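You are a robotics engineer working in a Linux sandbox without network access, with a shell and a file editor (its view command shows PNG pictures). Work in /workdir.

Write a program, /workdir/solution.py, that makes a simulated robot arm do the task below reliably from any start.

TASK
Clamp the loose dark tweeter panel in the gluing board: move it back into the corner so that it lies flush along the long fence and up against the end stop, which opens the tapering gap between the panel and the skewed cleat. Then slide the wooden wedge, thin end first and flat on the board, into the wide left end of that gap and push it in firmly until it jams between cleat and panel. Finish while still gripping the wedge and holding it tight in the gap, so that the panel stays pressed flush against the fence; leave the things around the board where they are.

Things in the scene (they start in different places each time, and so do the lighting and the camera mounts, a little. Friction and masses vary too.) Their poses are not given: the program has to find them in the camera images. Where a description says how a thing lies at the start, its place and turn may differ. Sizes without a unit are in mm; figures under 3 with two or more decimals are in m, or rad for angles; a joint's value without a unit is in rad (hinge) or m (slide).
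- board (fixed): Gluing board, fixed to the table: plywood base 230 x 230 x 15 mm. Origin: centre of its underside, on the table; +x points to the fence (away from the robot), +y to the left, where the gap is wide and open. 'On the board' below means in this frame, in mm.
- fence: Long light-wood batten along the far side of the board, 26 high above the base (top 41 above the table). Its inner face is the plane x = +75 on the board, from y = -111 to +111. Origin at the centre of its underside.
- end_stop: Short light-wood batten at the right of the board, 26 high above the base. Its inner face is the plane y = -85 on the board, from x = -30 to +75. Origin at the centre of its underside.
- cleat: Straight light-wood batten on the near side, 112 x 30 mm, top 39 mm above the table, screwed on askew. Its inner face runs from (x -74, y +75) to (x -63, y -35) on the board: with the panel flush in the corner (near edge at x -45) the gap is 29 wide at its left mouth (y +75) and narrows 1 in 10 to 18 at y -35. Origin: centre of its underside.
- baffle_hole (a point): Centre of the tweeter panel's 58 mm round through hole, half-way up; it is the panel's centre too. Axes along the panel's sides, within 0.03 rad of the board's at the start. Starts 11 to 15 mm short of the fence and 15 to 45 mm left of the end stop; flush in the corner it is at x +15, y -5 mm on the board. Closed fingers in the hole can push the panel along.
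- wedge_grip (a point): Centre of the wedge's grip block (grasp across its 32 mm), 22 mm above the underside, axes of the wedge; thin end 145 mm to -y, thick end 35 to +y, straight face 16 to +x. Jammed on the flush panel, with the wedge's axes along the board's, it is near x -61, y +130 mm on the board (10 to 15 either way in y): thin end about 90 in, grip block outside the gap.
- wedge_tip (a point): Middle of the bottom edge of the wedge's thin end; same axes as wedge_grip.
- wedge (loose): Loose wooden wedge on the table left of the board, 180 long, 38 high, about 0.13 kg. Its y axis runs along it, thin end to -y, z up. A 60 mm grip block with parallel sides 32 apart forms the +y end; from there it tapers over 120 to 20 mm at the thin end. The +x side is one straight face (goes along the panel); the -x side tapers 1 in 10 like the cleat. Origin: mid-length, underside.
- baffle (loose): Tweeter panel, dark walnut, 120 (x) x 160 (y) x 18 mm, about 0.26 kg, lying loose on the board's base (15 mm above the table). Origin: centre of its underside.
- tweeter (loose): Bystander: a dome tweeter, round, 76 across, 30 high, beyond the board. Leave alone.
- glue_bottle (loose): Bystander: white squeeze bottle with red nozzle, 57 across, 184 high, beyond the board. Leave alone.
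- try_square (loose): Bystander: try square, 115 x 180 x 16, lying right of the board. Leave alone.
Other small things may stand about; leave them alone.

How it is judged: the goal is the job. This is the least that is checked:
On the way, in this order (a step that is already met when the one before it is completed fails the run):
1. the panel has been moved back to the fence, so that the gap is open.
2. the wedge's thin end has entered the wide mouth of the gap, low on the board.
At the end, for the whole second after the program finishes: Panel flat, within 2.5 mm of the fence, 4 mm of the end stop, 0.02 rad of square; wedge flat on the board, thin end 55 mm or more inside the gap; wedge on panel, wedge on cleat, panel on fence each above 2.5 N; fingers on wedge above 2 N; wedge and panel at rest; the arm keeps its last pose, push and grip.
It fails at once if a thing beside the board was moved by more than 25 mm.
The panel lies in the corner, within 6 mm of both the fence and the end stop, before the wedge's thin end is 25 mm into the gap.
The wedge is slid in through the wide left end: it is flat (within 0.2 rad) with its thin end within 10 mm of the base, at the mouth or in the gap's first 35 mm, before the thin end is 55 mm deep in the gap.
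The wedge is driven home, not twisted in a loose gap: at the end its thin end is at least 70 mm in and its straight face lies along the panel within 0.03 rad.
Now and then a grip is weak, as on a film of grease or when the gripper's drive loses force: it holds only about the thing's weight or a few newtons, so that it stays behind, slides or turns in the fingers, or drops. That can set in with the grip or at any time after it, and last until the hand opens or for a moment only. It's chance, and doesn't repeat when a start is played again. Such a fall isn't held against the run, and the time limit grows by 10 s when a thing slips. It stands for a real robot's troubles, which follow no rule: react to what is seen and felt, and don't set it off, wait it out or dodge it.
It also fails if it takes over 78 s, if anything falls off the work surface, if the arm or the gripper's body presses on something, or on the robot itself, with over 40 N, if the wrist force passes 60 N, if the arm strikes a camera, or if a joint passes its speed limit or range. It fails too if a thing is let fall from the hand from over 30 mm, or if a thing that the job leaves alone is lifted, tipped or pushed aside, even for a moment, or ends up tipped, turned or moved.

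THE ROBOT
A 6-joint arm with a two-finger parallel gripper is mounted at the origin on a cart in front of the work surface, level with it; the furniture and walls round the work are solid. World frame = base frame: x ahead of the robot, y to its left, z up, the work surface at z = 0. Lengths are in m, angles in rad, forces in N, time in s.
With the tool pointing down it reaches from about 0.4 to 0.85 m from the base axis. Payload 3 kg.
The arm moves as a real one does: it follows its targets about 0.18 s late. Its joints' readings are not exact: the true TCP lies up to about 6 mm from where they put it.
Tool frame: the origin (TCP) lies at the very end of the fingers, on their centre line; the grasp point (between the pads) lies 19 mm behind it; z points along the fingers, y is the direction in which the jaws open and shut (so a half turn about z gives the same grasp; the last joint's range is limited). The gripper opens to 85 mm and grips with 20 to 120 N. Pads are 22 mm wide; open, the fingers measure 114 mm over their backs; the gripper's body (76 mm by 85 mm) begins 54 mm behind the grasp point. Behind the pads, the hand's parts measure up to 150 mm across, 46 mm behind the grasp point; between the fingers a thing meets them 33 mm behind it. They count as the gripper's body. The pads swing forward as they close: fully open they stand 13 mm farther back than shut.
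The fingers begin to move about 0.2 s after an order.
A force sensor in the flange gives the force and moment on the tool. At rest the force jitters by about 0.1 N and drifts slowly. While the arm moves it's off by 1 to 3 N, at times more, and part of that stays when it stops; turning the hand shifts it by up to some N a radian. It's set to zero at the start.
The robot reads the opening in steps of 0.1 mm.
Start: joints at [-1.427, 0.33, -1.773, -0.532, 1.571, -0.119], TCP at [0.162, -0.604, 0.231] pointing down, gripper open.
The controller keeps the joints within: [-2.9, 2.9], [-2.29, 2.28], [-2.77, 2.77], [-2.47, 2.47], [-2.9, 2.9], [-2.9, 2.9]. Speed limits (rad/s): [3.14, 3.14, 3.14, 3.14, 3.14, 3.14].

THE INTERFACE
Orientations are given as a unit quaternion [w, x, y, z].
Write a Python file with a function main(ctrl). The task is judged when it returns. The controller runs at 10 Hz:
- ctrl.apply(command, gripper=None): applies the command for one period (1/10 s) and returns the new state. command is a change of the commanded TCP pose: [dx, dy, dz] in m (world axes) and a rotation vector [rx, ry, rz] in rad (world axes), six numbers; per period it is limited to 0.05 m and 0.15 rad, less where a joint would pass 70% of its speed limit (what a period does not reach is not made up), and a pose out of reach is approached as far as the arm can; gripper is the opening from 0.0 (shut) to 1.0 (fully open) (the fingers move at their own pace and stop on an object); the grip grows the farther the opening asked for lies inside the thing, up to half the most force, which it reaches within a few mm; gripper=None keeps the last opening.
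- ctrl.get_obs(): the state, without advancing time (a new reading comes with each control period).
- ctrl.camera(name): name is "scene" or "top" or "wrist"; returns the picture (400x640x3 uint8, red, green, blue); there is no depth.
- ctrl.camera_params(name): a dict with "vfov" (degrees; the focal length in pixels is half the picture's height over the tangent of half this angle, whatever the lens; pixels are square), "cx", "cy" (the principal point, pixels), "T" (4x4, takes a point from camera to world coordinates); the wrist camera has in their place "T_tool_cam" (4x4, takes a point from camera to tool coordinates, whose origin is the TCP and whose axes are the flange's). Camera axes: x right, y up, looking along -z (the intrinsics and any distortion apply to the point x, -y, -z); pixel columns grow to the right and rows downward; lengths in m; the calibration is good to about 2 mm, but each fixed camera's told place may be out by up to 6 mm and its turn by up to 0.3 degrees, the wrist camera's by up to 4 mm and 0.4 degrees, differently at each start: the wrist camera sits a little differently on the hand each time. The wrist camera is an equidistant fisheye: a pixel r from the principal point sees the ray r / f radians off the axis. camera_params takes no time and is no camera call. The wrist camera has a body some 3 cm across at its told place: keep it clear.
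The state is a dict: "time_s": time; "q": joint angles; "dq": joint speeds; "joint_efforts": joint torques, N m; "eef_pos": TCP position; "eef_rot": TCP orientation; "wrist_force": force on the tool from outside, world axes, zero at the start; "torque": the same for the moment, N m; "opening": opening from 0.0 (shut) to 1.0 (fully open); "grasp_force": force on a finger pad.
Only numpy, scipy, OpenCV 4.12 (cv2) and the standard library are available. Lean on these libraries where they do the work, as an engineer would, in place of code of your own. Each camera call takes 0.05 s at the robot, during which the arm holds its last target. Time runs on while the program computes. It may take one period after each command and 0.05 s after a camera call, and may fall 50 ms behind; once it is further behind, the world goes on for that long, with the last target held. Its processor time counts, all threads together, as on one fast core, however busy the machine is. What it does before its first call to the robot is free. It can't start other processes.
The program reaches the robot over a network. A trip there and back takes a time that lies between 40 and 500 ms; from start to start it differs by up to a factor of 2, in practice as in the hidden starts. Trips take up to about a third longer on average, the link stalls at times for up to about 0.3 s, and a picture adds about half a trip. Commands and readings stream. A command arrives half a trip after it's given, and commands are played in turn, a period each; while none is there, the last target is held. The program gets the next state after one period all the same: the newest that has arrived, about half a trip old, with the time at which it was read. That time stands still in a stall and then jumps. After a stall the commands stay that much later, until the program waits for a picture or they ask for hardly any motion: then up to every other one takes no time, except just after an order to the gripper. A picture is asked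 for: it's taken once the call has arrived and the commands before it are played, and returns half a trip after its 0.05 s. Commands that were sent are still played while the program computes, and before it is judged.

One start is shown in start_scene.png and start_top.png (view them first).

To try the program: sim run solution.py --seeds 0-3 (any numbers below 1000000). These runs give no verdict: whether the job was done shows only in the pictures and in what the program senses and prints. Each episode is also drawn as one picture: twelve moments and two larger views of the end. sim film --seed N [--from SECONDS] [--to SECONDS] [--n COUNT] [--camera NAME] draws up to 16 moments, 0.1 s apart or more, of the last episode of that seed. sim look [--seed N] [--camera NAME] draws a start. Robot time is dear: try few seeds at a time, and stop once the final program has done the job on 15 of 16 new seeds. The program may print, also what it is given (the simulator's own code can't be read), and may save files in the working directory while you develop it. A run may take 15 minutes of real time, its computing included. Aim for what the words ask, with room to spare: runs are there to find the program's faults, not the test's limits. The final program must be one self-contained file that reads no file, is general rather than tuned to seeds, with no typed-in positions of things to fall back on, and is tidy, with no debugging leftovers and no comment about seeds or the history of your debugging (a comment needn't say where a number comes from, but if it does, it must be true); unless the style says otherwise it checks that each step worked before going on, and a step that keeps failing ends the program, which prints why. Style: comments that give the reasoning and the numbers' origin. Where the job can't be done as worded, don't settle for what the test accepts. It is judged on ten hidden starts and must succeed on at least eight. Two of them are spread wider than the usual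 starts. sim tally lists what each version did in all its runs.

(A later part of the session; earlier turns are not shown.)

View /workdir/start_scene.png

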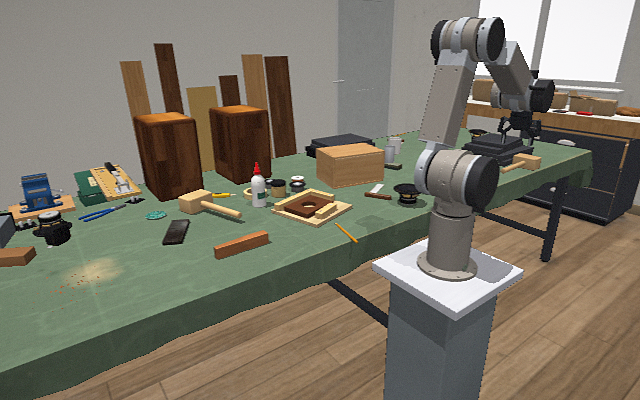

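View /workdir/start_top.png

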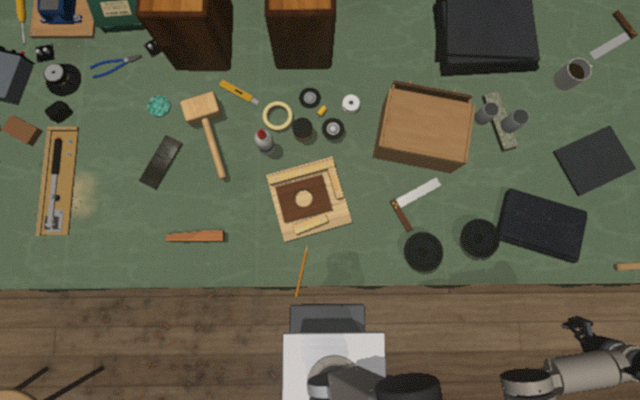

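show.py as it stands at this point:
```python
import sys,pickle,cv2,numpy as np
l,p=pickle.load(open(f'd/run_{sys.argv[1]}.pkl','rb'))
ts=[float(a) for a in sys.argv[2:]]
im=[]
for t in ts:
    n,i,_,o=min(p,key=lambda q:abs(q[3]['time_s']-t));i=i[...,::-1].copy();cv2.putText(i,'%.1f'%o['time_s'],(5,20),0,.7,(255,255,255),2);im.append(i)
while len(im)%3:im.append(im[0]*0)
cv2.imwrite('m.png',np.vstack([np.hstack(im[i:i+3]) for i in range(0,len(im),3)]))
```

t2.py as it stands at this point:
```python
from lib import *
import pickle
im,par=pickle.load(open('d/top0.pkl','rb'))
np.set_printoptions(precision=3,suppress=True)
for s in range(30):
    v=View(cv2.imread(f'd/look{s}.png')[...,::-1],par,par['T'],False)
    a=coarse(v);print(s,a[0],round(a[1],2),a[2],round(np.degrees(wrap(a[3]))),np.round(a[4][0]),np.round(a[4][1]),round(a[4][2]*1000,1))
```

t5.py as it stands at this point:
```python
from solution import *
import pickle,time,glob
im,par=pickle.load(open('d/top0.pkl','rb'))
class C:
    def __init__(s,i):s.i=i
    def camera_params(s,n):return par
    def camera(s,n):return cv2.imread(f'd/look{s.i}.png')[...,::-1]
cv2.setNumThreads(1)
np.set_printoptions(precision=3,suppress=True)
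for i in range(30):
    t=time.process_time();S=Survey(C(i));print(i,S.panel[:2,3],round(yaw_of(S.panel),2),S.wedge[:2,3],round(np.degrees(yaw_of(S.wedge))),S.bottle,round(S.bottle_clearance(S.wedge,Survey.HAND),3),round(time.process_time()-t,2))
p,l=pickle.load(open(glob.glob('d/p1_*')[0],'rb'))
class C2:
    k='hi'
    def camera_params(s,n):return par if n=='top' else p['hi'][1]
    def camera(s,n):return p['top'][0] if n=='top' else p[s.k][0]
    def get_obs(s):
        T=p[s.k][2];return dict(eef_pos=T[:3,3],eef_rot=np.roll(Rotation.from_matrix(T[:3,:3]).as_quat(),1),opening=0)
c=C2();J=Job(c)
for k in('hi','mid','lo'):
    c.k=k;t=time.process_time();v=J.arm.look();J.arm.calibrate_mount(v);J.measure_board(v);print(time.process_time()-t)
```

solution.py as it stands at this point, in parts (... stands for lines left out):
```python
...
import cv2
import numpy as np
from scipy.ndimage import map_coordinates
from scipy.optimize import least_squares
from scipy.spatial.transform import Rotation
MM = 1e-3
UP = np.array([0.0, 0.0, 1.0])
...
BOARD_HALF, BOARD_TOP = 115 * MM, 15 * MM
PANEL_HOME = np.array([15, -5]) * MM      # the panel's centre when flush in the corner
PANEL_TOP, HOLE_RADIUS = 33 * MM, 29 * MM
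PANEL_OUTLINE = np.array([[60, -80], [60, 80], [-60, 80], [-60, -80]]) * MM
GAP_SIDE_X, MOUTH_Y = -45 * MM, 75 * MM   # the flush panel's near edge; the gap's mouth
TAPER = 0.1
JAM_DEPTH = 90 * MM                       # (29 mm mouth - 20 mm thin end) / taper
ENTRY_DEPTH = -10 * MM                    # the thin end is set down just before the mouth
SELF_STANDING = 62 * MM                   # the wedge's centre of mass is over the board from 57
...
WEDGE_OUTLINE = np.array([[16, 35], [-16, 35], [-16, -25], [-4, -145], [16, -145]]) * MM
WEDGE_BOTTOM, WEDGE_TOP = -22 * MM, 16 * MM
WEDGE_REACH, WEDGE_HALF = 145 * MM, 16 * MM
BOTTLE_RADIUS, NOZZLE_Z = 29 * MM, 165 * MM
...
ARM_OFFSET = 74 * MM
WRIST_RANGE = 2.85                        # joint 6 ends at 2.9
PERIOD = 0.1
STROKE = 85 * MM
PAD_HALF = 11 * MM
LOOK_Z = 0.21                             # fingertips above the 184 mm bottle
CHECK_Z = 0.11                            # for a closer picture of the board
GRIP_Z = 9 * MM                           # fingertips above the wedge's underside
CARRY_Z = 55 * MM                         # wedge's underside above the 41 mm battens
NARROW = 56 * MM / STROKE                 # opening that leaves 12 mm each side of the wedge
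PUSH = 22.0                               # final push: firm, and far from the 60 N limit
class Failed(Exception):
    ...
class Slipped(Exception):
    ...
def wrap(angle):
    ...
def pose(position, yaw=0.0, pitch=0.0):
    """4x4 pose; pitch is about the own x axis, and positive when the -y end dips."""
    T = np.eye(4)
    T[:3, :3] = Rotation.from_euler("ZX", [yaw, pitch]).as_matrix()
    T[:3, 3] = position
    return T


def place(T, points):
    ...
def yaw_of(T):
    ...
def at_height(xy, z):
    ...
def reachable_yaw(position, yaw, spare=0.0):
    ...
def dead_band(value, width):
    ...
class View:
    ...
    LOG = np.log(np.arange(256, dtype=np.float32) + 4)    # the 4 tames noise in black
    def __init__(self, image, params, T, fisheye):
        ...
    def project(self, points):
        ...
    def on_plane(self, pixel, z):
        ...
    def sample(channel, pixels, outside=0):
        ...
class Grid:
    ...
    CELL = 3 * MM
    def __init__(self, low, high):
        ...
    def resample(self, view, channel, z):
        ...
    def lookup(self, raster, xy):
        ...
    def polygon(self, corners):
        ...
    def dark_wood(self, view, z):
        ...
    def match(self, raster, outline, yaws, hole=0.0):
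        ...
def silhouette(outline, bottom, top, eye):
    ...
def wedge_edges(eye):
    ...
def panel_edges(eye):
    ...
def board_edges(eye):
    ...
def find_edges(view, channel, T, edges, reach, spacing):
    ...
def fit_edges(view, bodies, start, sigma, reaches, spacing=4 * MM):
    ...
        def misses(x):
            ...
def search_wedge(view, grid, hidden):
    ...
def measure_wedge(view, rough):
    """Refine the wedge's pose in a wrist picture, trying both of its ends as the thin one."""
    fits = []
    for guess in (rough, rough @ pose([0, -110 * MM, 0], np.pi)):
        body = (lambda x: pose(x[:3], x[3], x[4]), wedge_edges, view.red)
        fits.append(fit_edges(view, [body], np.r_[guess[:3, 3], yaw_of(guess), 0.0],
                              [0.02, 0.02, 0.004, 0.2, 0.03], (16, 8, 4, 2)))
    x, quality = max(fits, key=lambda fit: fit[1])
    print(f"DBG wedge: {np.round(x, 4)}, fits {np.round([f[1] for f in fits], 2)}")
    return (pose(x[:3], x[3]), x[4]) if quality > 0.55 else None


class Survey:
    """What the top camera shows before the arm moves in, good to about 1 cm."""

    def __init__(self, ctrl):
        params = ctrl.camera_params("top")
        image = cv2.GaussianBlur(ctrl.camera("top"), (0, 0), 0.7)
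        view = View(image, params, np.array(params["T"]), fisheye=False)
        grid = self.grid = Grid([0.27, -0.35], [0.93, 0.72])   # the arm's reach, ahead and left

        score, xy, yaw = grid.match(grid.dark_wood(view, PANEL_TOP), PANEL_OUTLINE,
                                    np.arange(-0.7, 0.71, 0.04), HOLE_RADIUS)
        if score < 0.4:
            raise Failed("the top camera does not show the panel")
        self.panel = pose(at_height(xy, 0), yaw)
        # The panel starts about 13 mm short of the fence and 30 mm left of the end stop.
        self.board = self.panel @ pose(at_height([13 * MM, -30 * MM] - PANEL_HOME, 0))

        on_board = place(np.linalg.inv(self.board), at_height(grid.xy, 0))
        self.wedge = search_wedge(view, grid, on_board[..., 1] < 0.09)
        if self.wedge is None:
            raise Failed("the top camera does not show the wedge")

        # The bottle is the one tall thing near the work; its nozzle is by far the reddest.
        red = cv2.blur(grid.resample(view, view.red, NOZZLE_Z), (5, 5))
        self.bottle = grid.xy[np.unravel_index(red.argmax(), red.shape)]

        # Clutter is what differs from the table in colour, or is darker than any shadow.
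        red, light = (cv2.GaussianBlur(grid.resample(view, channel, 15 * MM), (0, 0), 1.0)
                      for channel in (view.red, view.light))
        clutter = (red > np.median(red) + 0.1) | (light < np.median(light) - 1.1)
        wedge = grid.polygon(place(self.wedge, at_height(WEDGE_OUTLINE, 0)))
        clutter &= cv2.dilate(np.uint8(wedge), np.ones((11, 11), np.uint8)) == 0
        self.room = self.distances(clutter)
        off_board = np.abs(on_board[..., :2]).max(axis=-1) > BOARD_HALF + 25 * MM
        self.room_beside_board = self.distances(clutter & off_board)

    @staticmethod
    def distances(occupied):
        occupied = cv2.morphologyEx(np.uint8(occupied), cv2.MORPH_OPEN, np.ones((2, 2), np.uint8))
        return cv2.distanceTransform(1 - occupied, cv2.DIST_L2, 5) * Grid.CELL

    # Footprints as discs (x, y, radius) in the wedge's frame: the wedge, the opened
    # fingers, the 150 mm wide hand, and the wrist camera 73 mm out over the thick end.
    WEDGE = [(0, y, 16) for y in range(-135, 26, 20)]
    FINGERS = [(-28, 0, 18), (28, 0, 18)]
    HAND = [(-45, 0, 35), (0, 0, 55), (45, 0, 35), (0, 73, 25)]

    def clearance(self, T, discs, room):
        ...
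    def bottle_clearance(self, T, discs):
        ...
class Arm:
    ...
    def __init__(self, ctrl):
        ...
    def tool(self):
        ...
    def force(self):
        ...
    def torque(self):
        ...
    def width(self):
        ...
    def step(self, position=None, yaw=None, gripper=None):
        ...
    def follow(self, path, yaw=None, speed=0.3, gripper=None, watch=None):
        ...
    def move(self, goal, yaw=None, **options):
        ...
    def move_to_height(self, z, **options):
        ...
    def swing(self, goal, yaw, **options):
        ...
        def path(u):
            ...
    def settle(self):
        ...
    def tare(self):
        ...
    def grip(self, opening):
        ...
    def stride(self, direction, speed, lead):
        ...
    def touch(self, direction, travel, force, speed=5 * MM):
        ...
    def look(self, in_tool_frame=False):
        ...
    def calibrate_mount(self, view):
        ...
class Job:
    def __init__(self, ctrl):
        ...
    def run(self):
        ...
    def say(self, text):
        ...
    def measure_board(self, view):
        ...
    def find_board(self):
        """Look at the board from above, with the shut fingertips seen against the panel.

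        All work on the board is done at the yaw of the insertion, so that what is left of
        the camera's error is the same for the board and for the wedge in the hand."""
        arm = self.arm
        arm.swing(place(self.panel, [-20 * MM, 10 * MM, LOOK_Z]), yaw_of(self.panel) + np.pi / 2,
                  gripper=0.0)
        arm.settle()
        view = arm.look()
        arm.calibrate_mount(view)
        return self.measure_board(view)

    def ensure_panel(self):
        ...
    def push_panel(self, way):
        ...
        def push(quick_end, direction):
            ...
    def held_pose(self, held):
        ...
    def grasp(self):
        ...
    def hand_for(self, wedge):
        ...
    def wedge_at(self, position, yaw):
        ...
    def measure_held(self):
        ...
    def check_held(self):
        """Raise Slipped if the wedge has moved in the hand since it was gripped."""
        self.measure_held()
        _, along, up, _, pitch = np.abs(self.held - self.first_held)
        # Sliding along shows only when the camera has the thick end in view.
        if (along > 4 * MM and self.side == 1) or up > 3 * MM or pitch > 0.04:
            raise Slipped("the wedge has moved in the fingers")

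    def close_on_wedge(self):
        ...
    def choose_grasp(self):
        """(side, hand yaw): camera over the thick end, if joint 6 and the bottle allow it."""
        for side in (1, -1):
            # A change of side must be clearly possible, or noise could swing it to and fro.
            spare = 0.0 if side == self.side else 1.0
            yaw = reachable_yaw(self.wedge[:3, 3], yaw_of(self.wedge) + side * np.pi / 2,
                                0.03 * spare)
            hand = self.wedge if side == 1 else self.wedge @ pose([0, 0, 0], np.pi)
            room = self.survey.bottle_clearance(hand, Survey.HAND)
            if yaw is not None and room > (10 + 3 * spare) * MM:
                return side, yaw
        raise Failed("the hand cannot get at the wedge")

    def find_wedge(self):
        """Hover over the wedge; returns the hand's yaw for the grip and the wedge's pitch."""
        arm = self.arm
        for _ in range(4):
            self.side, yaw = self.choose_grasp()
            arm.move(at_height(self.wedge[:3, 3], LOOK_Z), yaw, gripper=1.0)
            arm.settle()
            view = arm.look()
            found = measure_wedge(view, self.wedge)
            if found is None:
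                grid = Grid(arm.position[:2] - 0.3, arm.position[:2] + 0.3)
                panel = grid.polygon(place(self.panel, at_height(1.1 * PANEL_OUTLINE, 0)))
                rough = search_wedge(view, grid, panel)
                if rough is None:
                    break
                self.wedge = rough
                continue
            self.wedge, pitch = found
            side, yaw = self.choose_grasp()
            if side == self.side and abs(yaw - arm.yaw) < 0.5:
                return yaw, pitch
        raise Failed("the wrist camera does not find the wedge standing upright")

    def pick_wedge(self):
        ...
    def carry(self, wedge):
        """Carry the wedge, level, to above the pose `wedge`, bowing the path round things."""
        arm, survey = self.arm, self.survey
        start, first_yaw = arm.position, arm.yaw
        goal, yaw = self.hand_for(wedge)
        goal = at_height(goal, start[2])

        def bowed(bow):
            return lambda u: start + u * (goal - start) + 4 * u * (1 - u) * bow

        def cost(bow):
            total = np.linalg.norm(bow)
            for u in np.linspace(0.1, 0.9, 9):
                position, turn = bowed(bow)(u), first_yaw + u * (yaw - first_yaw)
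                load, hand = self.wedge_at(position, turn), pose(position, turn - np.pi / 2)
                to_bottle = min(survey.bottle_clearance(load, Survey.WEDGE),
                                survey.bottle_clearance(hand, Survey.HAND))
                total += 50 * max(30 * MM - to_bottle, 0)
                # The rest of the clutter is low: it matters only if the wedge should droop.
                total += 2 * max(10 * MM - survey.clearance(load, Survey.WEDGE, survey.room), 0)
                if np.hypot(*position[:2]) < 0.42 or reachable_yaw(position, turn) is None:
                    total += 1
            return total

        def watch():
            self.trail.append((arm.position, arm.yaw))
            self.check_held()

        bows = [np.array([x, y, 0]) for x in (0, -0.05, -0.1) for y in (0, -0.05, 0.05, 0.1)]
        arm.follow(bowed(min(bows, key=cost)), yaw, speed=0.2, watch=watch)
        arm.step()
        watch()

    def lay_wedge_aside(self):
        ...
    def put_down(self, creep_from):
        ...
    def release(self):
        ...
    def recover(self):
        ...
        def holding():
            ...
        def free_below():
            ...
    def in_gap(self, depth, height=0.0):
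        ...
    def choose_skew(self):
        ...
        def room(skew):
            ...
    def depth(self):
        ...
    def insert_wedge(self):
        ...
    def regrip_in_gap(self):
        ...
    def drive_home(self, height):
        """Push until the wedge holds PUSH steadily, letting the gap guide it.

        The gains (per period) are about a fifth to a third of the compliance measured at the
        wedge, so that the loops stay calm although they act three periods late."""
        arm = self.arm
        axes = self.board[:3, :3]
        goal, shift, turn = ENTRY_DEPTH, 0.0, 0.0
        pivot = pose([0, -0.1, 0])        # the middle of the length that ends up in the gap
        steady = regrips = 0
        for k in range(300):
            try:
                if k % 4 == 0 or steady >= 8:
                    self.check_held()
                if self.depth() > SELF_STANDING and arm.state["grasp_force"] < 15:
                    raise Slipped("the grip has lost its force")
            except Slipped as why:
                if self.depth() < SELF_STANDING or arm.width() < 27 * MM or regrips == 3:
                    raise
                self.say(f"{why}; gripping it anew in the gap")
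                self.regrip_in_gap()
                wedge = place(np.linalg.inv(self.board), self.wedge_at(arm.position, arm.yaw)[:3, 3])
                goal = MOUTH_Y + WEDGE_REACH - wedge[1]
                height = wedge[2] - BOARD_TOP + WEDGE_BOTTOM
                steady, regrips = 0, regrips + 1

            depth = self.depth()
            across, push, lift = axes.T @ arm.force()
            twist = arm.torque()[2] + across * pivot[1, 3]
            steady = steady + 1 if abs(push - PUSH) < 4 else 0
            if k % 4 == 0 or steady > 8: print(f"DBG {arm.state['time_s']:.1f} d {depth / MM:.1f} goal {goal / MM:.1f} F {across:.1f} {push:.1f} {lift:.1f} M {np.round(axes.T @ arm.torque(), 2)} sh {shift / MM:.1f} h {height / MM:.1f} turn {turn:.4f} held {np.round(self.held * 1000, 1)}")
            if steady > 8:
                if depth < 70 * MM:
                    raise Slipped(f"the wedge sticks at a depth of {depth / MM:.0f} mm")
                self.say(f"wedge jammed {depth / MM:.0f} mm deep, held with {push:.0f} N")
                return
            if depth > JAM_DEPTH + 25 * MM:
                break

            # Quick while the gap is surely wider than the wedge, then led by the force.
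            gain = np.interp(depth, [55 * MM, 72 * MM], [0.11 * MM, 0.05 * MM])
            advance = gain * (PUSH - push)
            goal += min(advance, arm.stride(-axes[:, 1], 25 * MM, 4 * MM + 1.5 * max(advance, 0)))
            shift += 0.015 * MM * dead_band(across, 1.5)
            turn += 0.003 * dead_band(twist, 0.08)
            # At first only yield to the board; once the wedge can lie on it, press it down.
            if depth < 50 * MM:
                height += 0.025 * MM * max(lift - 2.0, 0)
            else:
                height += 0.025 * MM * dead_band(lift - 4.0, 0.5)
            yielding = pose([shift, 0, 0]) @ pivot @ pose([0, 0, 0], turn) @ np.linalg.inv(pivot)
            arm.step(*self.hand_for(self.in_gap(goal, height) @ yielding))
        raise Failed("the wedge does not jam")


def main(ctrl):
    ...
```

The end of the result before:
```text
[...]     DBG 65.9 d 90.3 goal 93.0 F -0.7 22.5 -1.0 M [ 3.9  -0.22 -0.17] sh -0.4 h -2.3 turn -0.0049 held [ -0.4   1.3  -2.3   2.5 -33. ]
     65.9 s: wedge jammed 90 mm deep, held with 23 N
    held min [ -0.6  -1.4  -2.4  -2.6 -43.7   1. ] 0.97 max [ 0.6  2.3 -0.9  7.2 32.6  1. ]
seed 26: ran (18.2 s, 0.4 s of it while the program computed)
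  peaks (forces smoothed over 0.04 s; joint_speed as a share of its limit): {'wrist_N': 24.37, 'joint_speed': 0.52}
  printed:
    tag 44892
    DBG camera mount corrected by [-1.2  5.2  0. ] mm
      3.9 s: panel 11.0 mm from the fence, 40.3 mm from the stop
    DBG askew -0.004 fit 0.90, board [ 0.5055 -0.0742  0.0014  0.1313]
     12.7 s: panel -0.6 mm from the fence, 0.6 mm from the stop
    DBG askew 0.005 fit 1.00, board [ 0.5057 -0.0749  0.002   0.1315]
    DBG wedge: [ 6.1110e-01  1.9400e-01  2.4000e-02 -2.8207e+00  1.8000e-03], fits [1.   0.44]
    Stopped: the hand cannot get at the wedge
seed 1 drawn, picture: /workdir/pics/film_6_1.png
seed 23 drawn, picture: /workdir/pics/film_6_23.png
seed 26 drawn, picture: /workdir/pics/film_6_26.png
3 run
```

```bash
cd /workdir; python3 show.py 49272 17.5 20.1 21.2 34.5 35.0 35.4 46.7 55 66; sim film --seed 23 --from 19 --to 40 --n 12 --camera scene
```

View /workdir/m.png

View /workdir/pics/film_6_23.png

```text
picture: /workdir/pics/part_0_23.png
```

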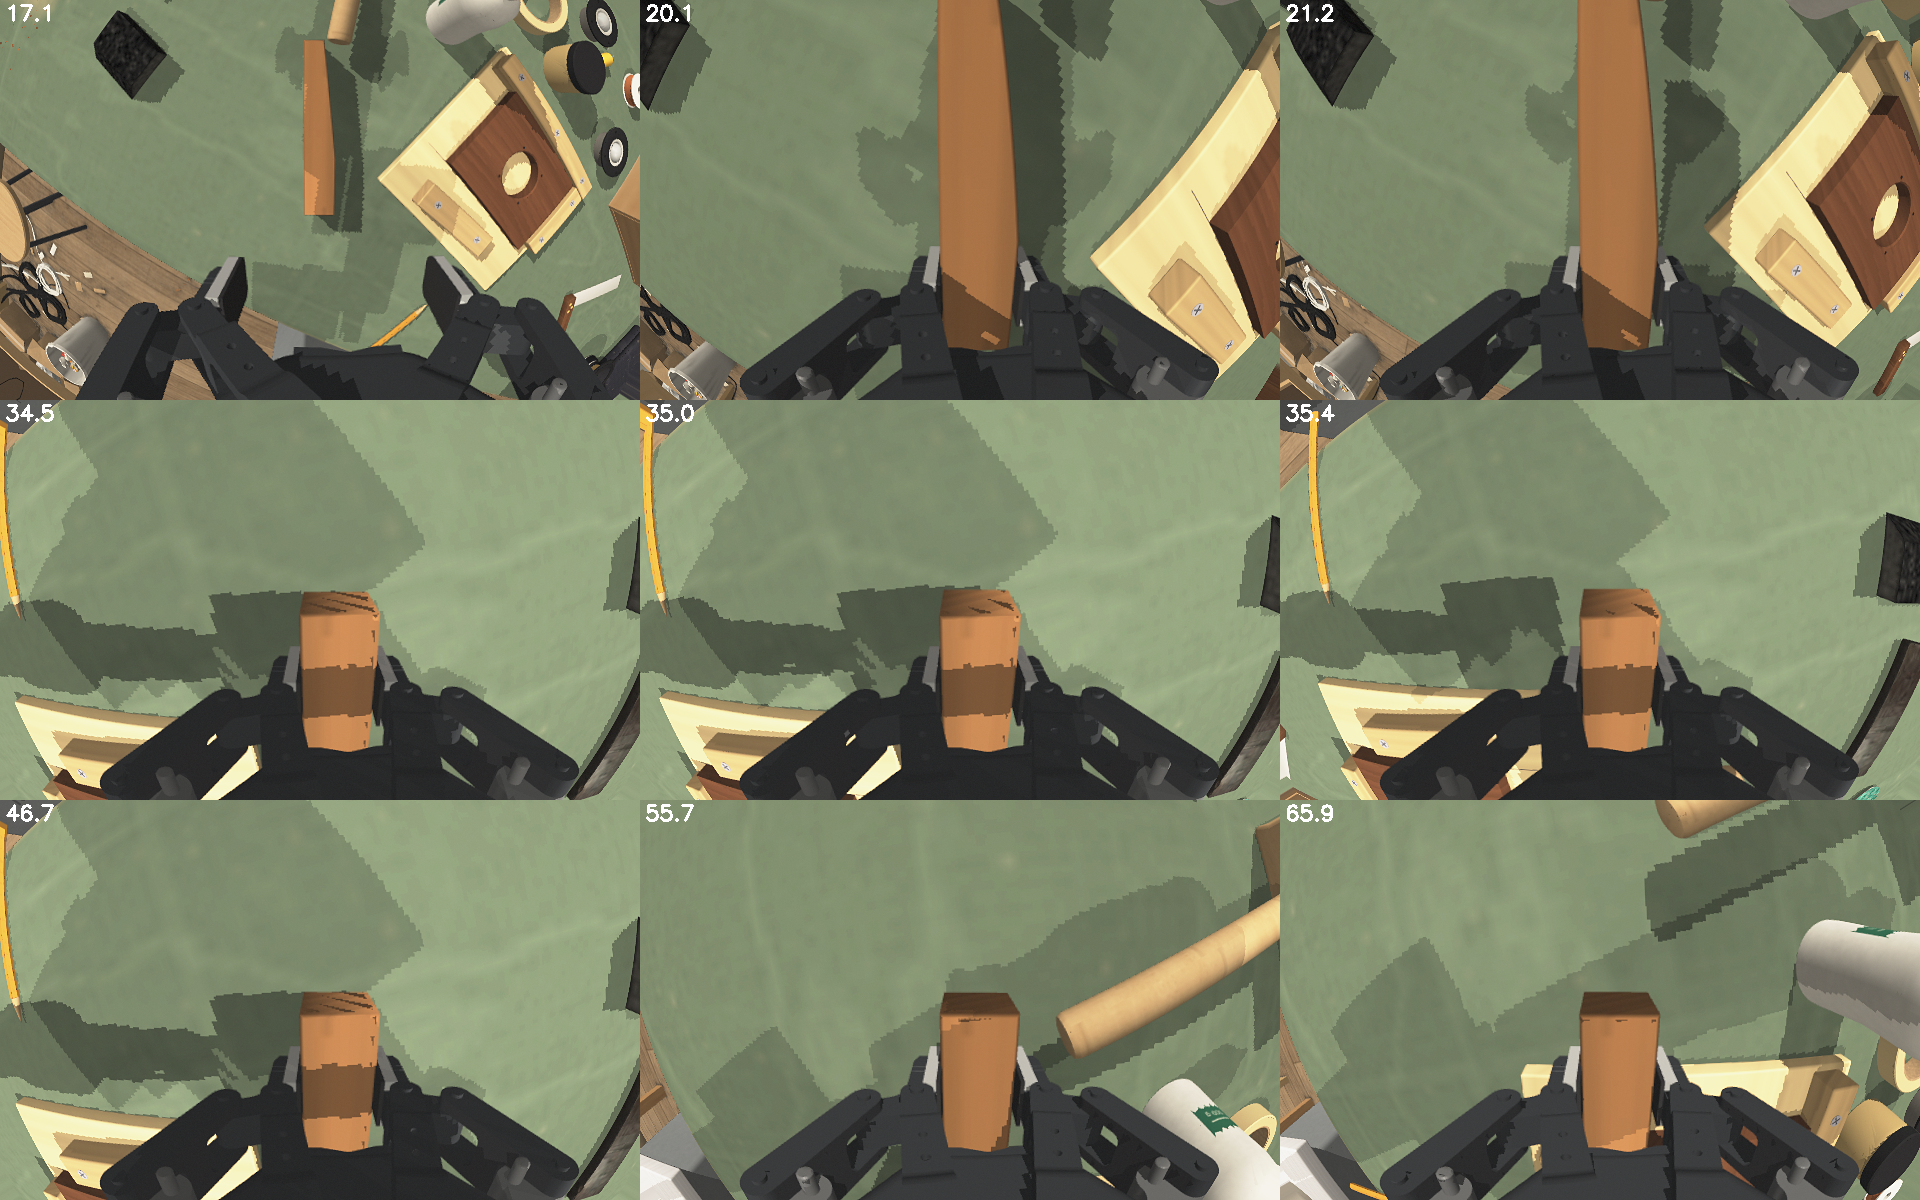

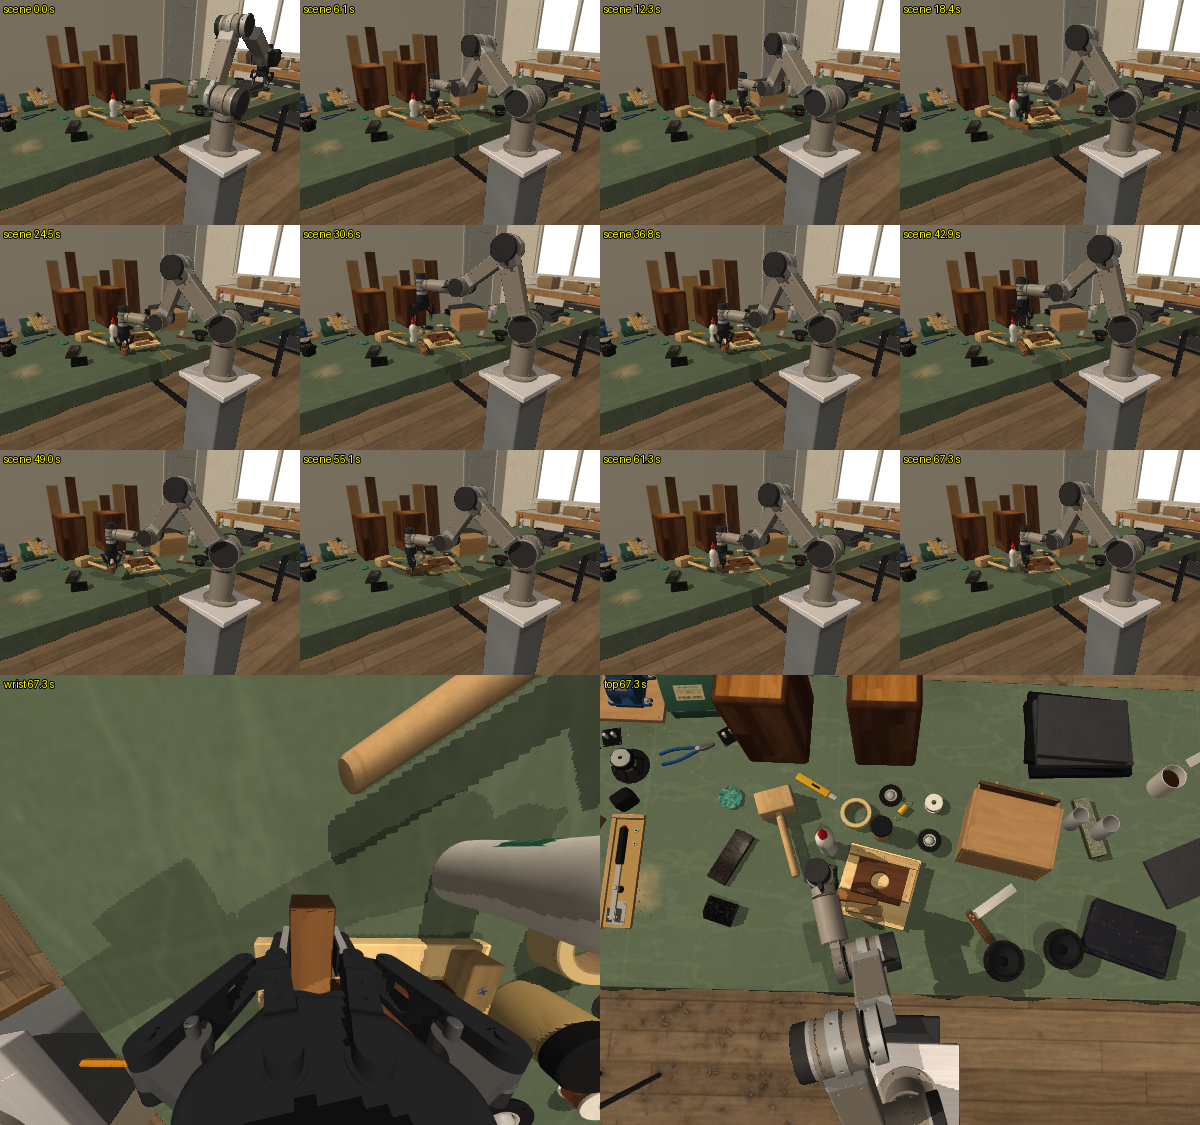

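```bash
cd /workdir; cat > edlib.py <<'E'
s=open('solution.py').read()
def rep(a,b):
    global s
    assert s.count(a)==1,(s.count(a),a)
    s=s.replace(a,b)
def between(a,b,new):
    global s
    i=s.index(a);j=s.index(b,i);s=s[:i]+new+s[j:]
def save(): open('solution.py','w').write(s)
E
cat > ed2.py <<'E'
from edlib import *
rep("HAND = [(-45, 0, 35), (0, 0, 55), (45, 0, 35), (0, 73, 25)]","HAND = [(-52, 0, 24), (0, 0, 57), (52, 0, 24), (0, 73, 22)]")
rep('''    # Footprints as discs''','''    def shift(self, offset):
        """Move the whole survey by the top camera's error, once the wrist camera has shown it."""
        self.grid.low += offset
        self.grid.xy += offset
        self.bottle = self.bottle + offset

    # Footprints as discs''')
rep("self.bottle = grid.xy[np.unravel_index(red.argmax(), red.shape)]","self.bottle = grid.xy[red > red.max() - 0.25].mean(axis=0)")
rep('''        return self.measure_board(view)

    def ensure''','''        way = self.measure_board(view)
        error = self.panel[:2, 3] - self.survey.panel[:2, 3]
        self.survey.shift(error)
        self.wedge = pose(at_height(error, 0)) @ self.wedge
        print("DBG top error", np.round(error / MM, 1), self.survey.bottle)
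        return way

    def ensure''')
between("        for side in (1, -1):\n            # A change","    def find_wedge",'''        for margin in (8 * MM, 0.0):
            for side in (1, -1):
                # A change of side must be clearly possible, or noise could swing it to and fro.
                changing = side != self.side
                yaw = reachable_yaw(self.wedge[:3, 3], yaw_of(self.wedge) + side * np.pi / 2,
                                    0.03 * changing)
                hand = self.wedge if side == 1 else self.wedge @ pose([0, 0, 0], np.pi)
                room = self.survey.bottle_clearance(hand, Survey.HAND)
                if yaw is not None and room > margin + 2 * MM * changing:
                    return side, yaw
        raise Failed("the hand cannot get at the wedge without touching the bottle")

''')
rep('''        _, along, up, _, pitch = np.abs(self.held - self.first_held)
        # Sliding along shows only when the camera has the thick end in view.
        if (along > 4 * MM and self.side == 1) or up > 3 * MM or pitch > 0.04:''','''        _, along, up, _, pitch = self.held - self.first_held
        # Sliding along shows only when the camera has the thick end in view. The pitch jitters
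        # by 0.005 rad, and the pads give about 0.015 when the thin end presses on the board.
        slid = abs(along) > 4 * MM and self.side == 1
        if slid or abs(up) > 3 * MM or not -0.04 < pitch < 0.025:''')
between("            shift += 0.015","            yielding =",'''            # Once the wedge bites it is several times stiffer to move, so the gains drop.
            calm = 1.0 if push < 6 else 0.25
            shift += calm * 0.015 * MM * dead_band(across, 1.5)
            turn += calm * 0.003 * dead_band(twist, 0.08)
            # At first only yield to the board; once the wedge can lie on it, press it down.
            pressing = max(lift - 2.0, 0) if depth < 50 * MM else dead_band(lift - 4.0, 0.5)
            height += calm * 0.035 * MM * pressing
''')
between("        def bowed(bow):","        def watch():",'''        def path(bow, lag):
            """With a lag the hand has made most of its way before much of the turn is made."""
            def position(u):
                u += lag * u * (1 - u)
                return start + u * (goal - start) + 4 * u * (1 - u) * bow
            return position

        def cost(option):
            total = np.linalg.norm(option[0]) + 0.03 * abs(option[1])
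            for u in np.linspace(0.04, 0.96, 13):
                position, turn = path(*option)(u), first_yaw + u * (yaw - first_yaw)
                load, hand = self.wedge_at(position, turn), pose(position, turn - np.pi / 2)
                to_bottle = min(survey.bottle_clearance(load, Survey.WEDGE),
                                survey.bottle_clearance(hand, Survey.HAND))
                total += 2000 * max(35 * MM - to_bottle, 0) ** 2
                # The rest of the clutter is low: it matters only if the wedge should droop.
                total += max(10 * MM - survey.clearance(load, Survey.WEDGE, survey.room), 0)
                if np.hypot(*position[:2]) < 0.42 or reachable_yaw(position, turn) is None:
                    total += 1
            return total

''')
between("        bows = [","        arm.step()\n        watch()",'''        options = [(np.array([x, y, 0]), lag)
                   for x in (0, -0.05, -0.11) for y in (0, -0.06, 0.06) for lag in (0, 0.9)]
        arm.follow(path(*min(options, key=cost)), yaw, speed=0.2, watch=watch)
''')
rep('''    T = np.eye(4)
    T[:3, :3] = Rotation.from_euler("ZX", [yaw, pitch]).as_matrix()
    T[:3, 3] = position
    return T''','''    c, s, cp, sp = np.cos(yaw), np.sin(yaw), np.cos(pitch), np.sin(pitch)
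    x, y, z = position
    return np.array([[c, -s * cp, s * sp, x], [s, c * cp, -c * sp, y], [0, sp, cp, z], [0, 0, 0, 1]])''')
save()
E
python3 ed2.py
cat > t6.py <<'E'
from solution import *
import solution,pickle,time
im,par=pickle.load(open('d/top0.pkl','rb'))
class C:
    def __init__(s,i):s.i=i
    def camera_params(s,n):return par
    def camera(s,n):return cv2.imread(f'd/look{s.i}.png')[...,::-1]
class FA:
    state={'time_s':0}
    def follow(s,path,yaw,**k):
        y0=s.yaw;s.rec=[(path(u),y0+u*(yaw-y0)) for u in np.linspace(0,1,60)];s.position,s.yaw=s.rec[-1]
    def step(s):pass
rng=np.random.default_rng(0);res=[];nA=0;nF=0;tt=[]
solution.print=lambda *a:None
for i in range(30):
    S=Survey(C(i));w0=S.wedge
    for k in range(15):
        J=Job.__new__(Job);J.survey=S;J.board=S.board;J.arm=FA();J.side=1;J.held=J.first_held=np.zeros(5);J.trail=[];J.check_held=lambda:None;J.put_down=lambda z:None
        if k==0:J.wedge=w0
        else:
            while 1:
                J.wedge=pose([rng.uniform(.42,.66),rng.uniform(.2,.48),.022],rng.uniform(-np.pi,np.pi))@pose([0,.055,0])
                if S.clearance(J.wedge,S.WEDGE+S.FINGERS,S.room)>.003 and S.bottle_clearance(J.wedge,[(0,0,0)])>.08:break
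        try:
            worst=1;rm=1
            for _ in range(2):
                J.side,y=J.choose_grasp();J.arm.position=at_height(J.wedge[:3,3],.064);J.arm.yaw=y
                t=time.process_time()
                if J.side==1: J.choose_skew();J.carry(J.in_gap(-.065))
                else: nA+=1;J.lay_wedge_aside();J.wedge=J.wedge_at(J.arm.position,J.arm.yaw)
                tt.append(time.process_time()-t)
                c=[min(S.bottle_clearance(J.wedge_at(p,y),S.WEDGE),S.bottle_clearance(pose(p,y-np.pi/2),S.HAND)) for p,y in J.arm.rec]
                if min(c)<.015:print(i,k,J.side,np.round([c[0],min(c),c[-1]],3))
                worst=min(worst,min(c));rm=min(rm,min(np.hypot(*p[:2]) for p,y in J.arm.rec))
                if J.side==1:break
            else: print('twice',i,k)
            res.append((worst,rm))
        except Failed as e:nF+=1;print(i,k,e)
print(np.min(res,0),nA,nF,len(res),max(tt))
E
python3 t6.py
```

```text
21 4 -1 [0.003 0.003 0.015]
21 4 1 [0.015 0.015 0.084]
21 9 -1 [0.089 0.012 0.012]
21 9 1 [0.012 0.012 0.084]
21 14 -1 [0.048 0.003 0.003]
21 14 1 [0.003 0.003 0.084]
22 13 1 [0.01  0.01  0.141]
29 11 1 [0.006 0.006 0.1  ]
[0.00250347 0.43188088] 40 0 450 0.07756458900000496
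```

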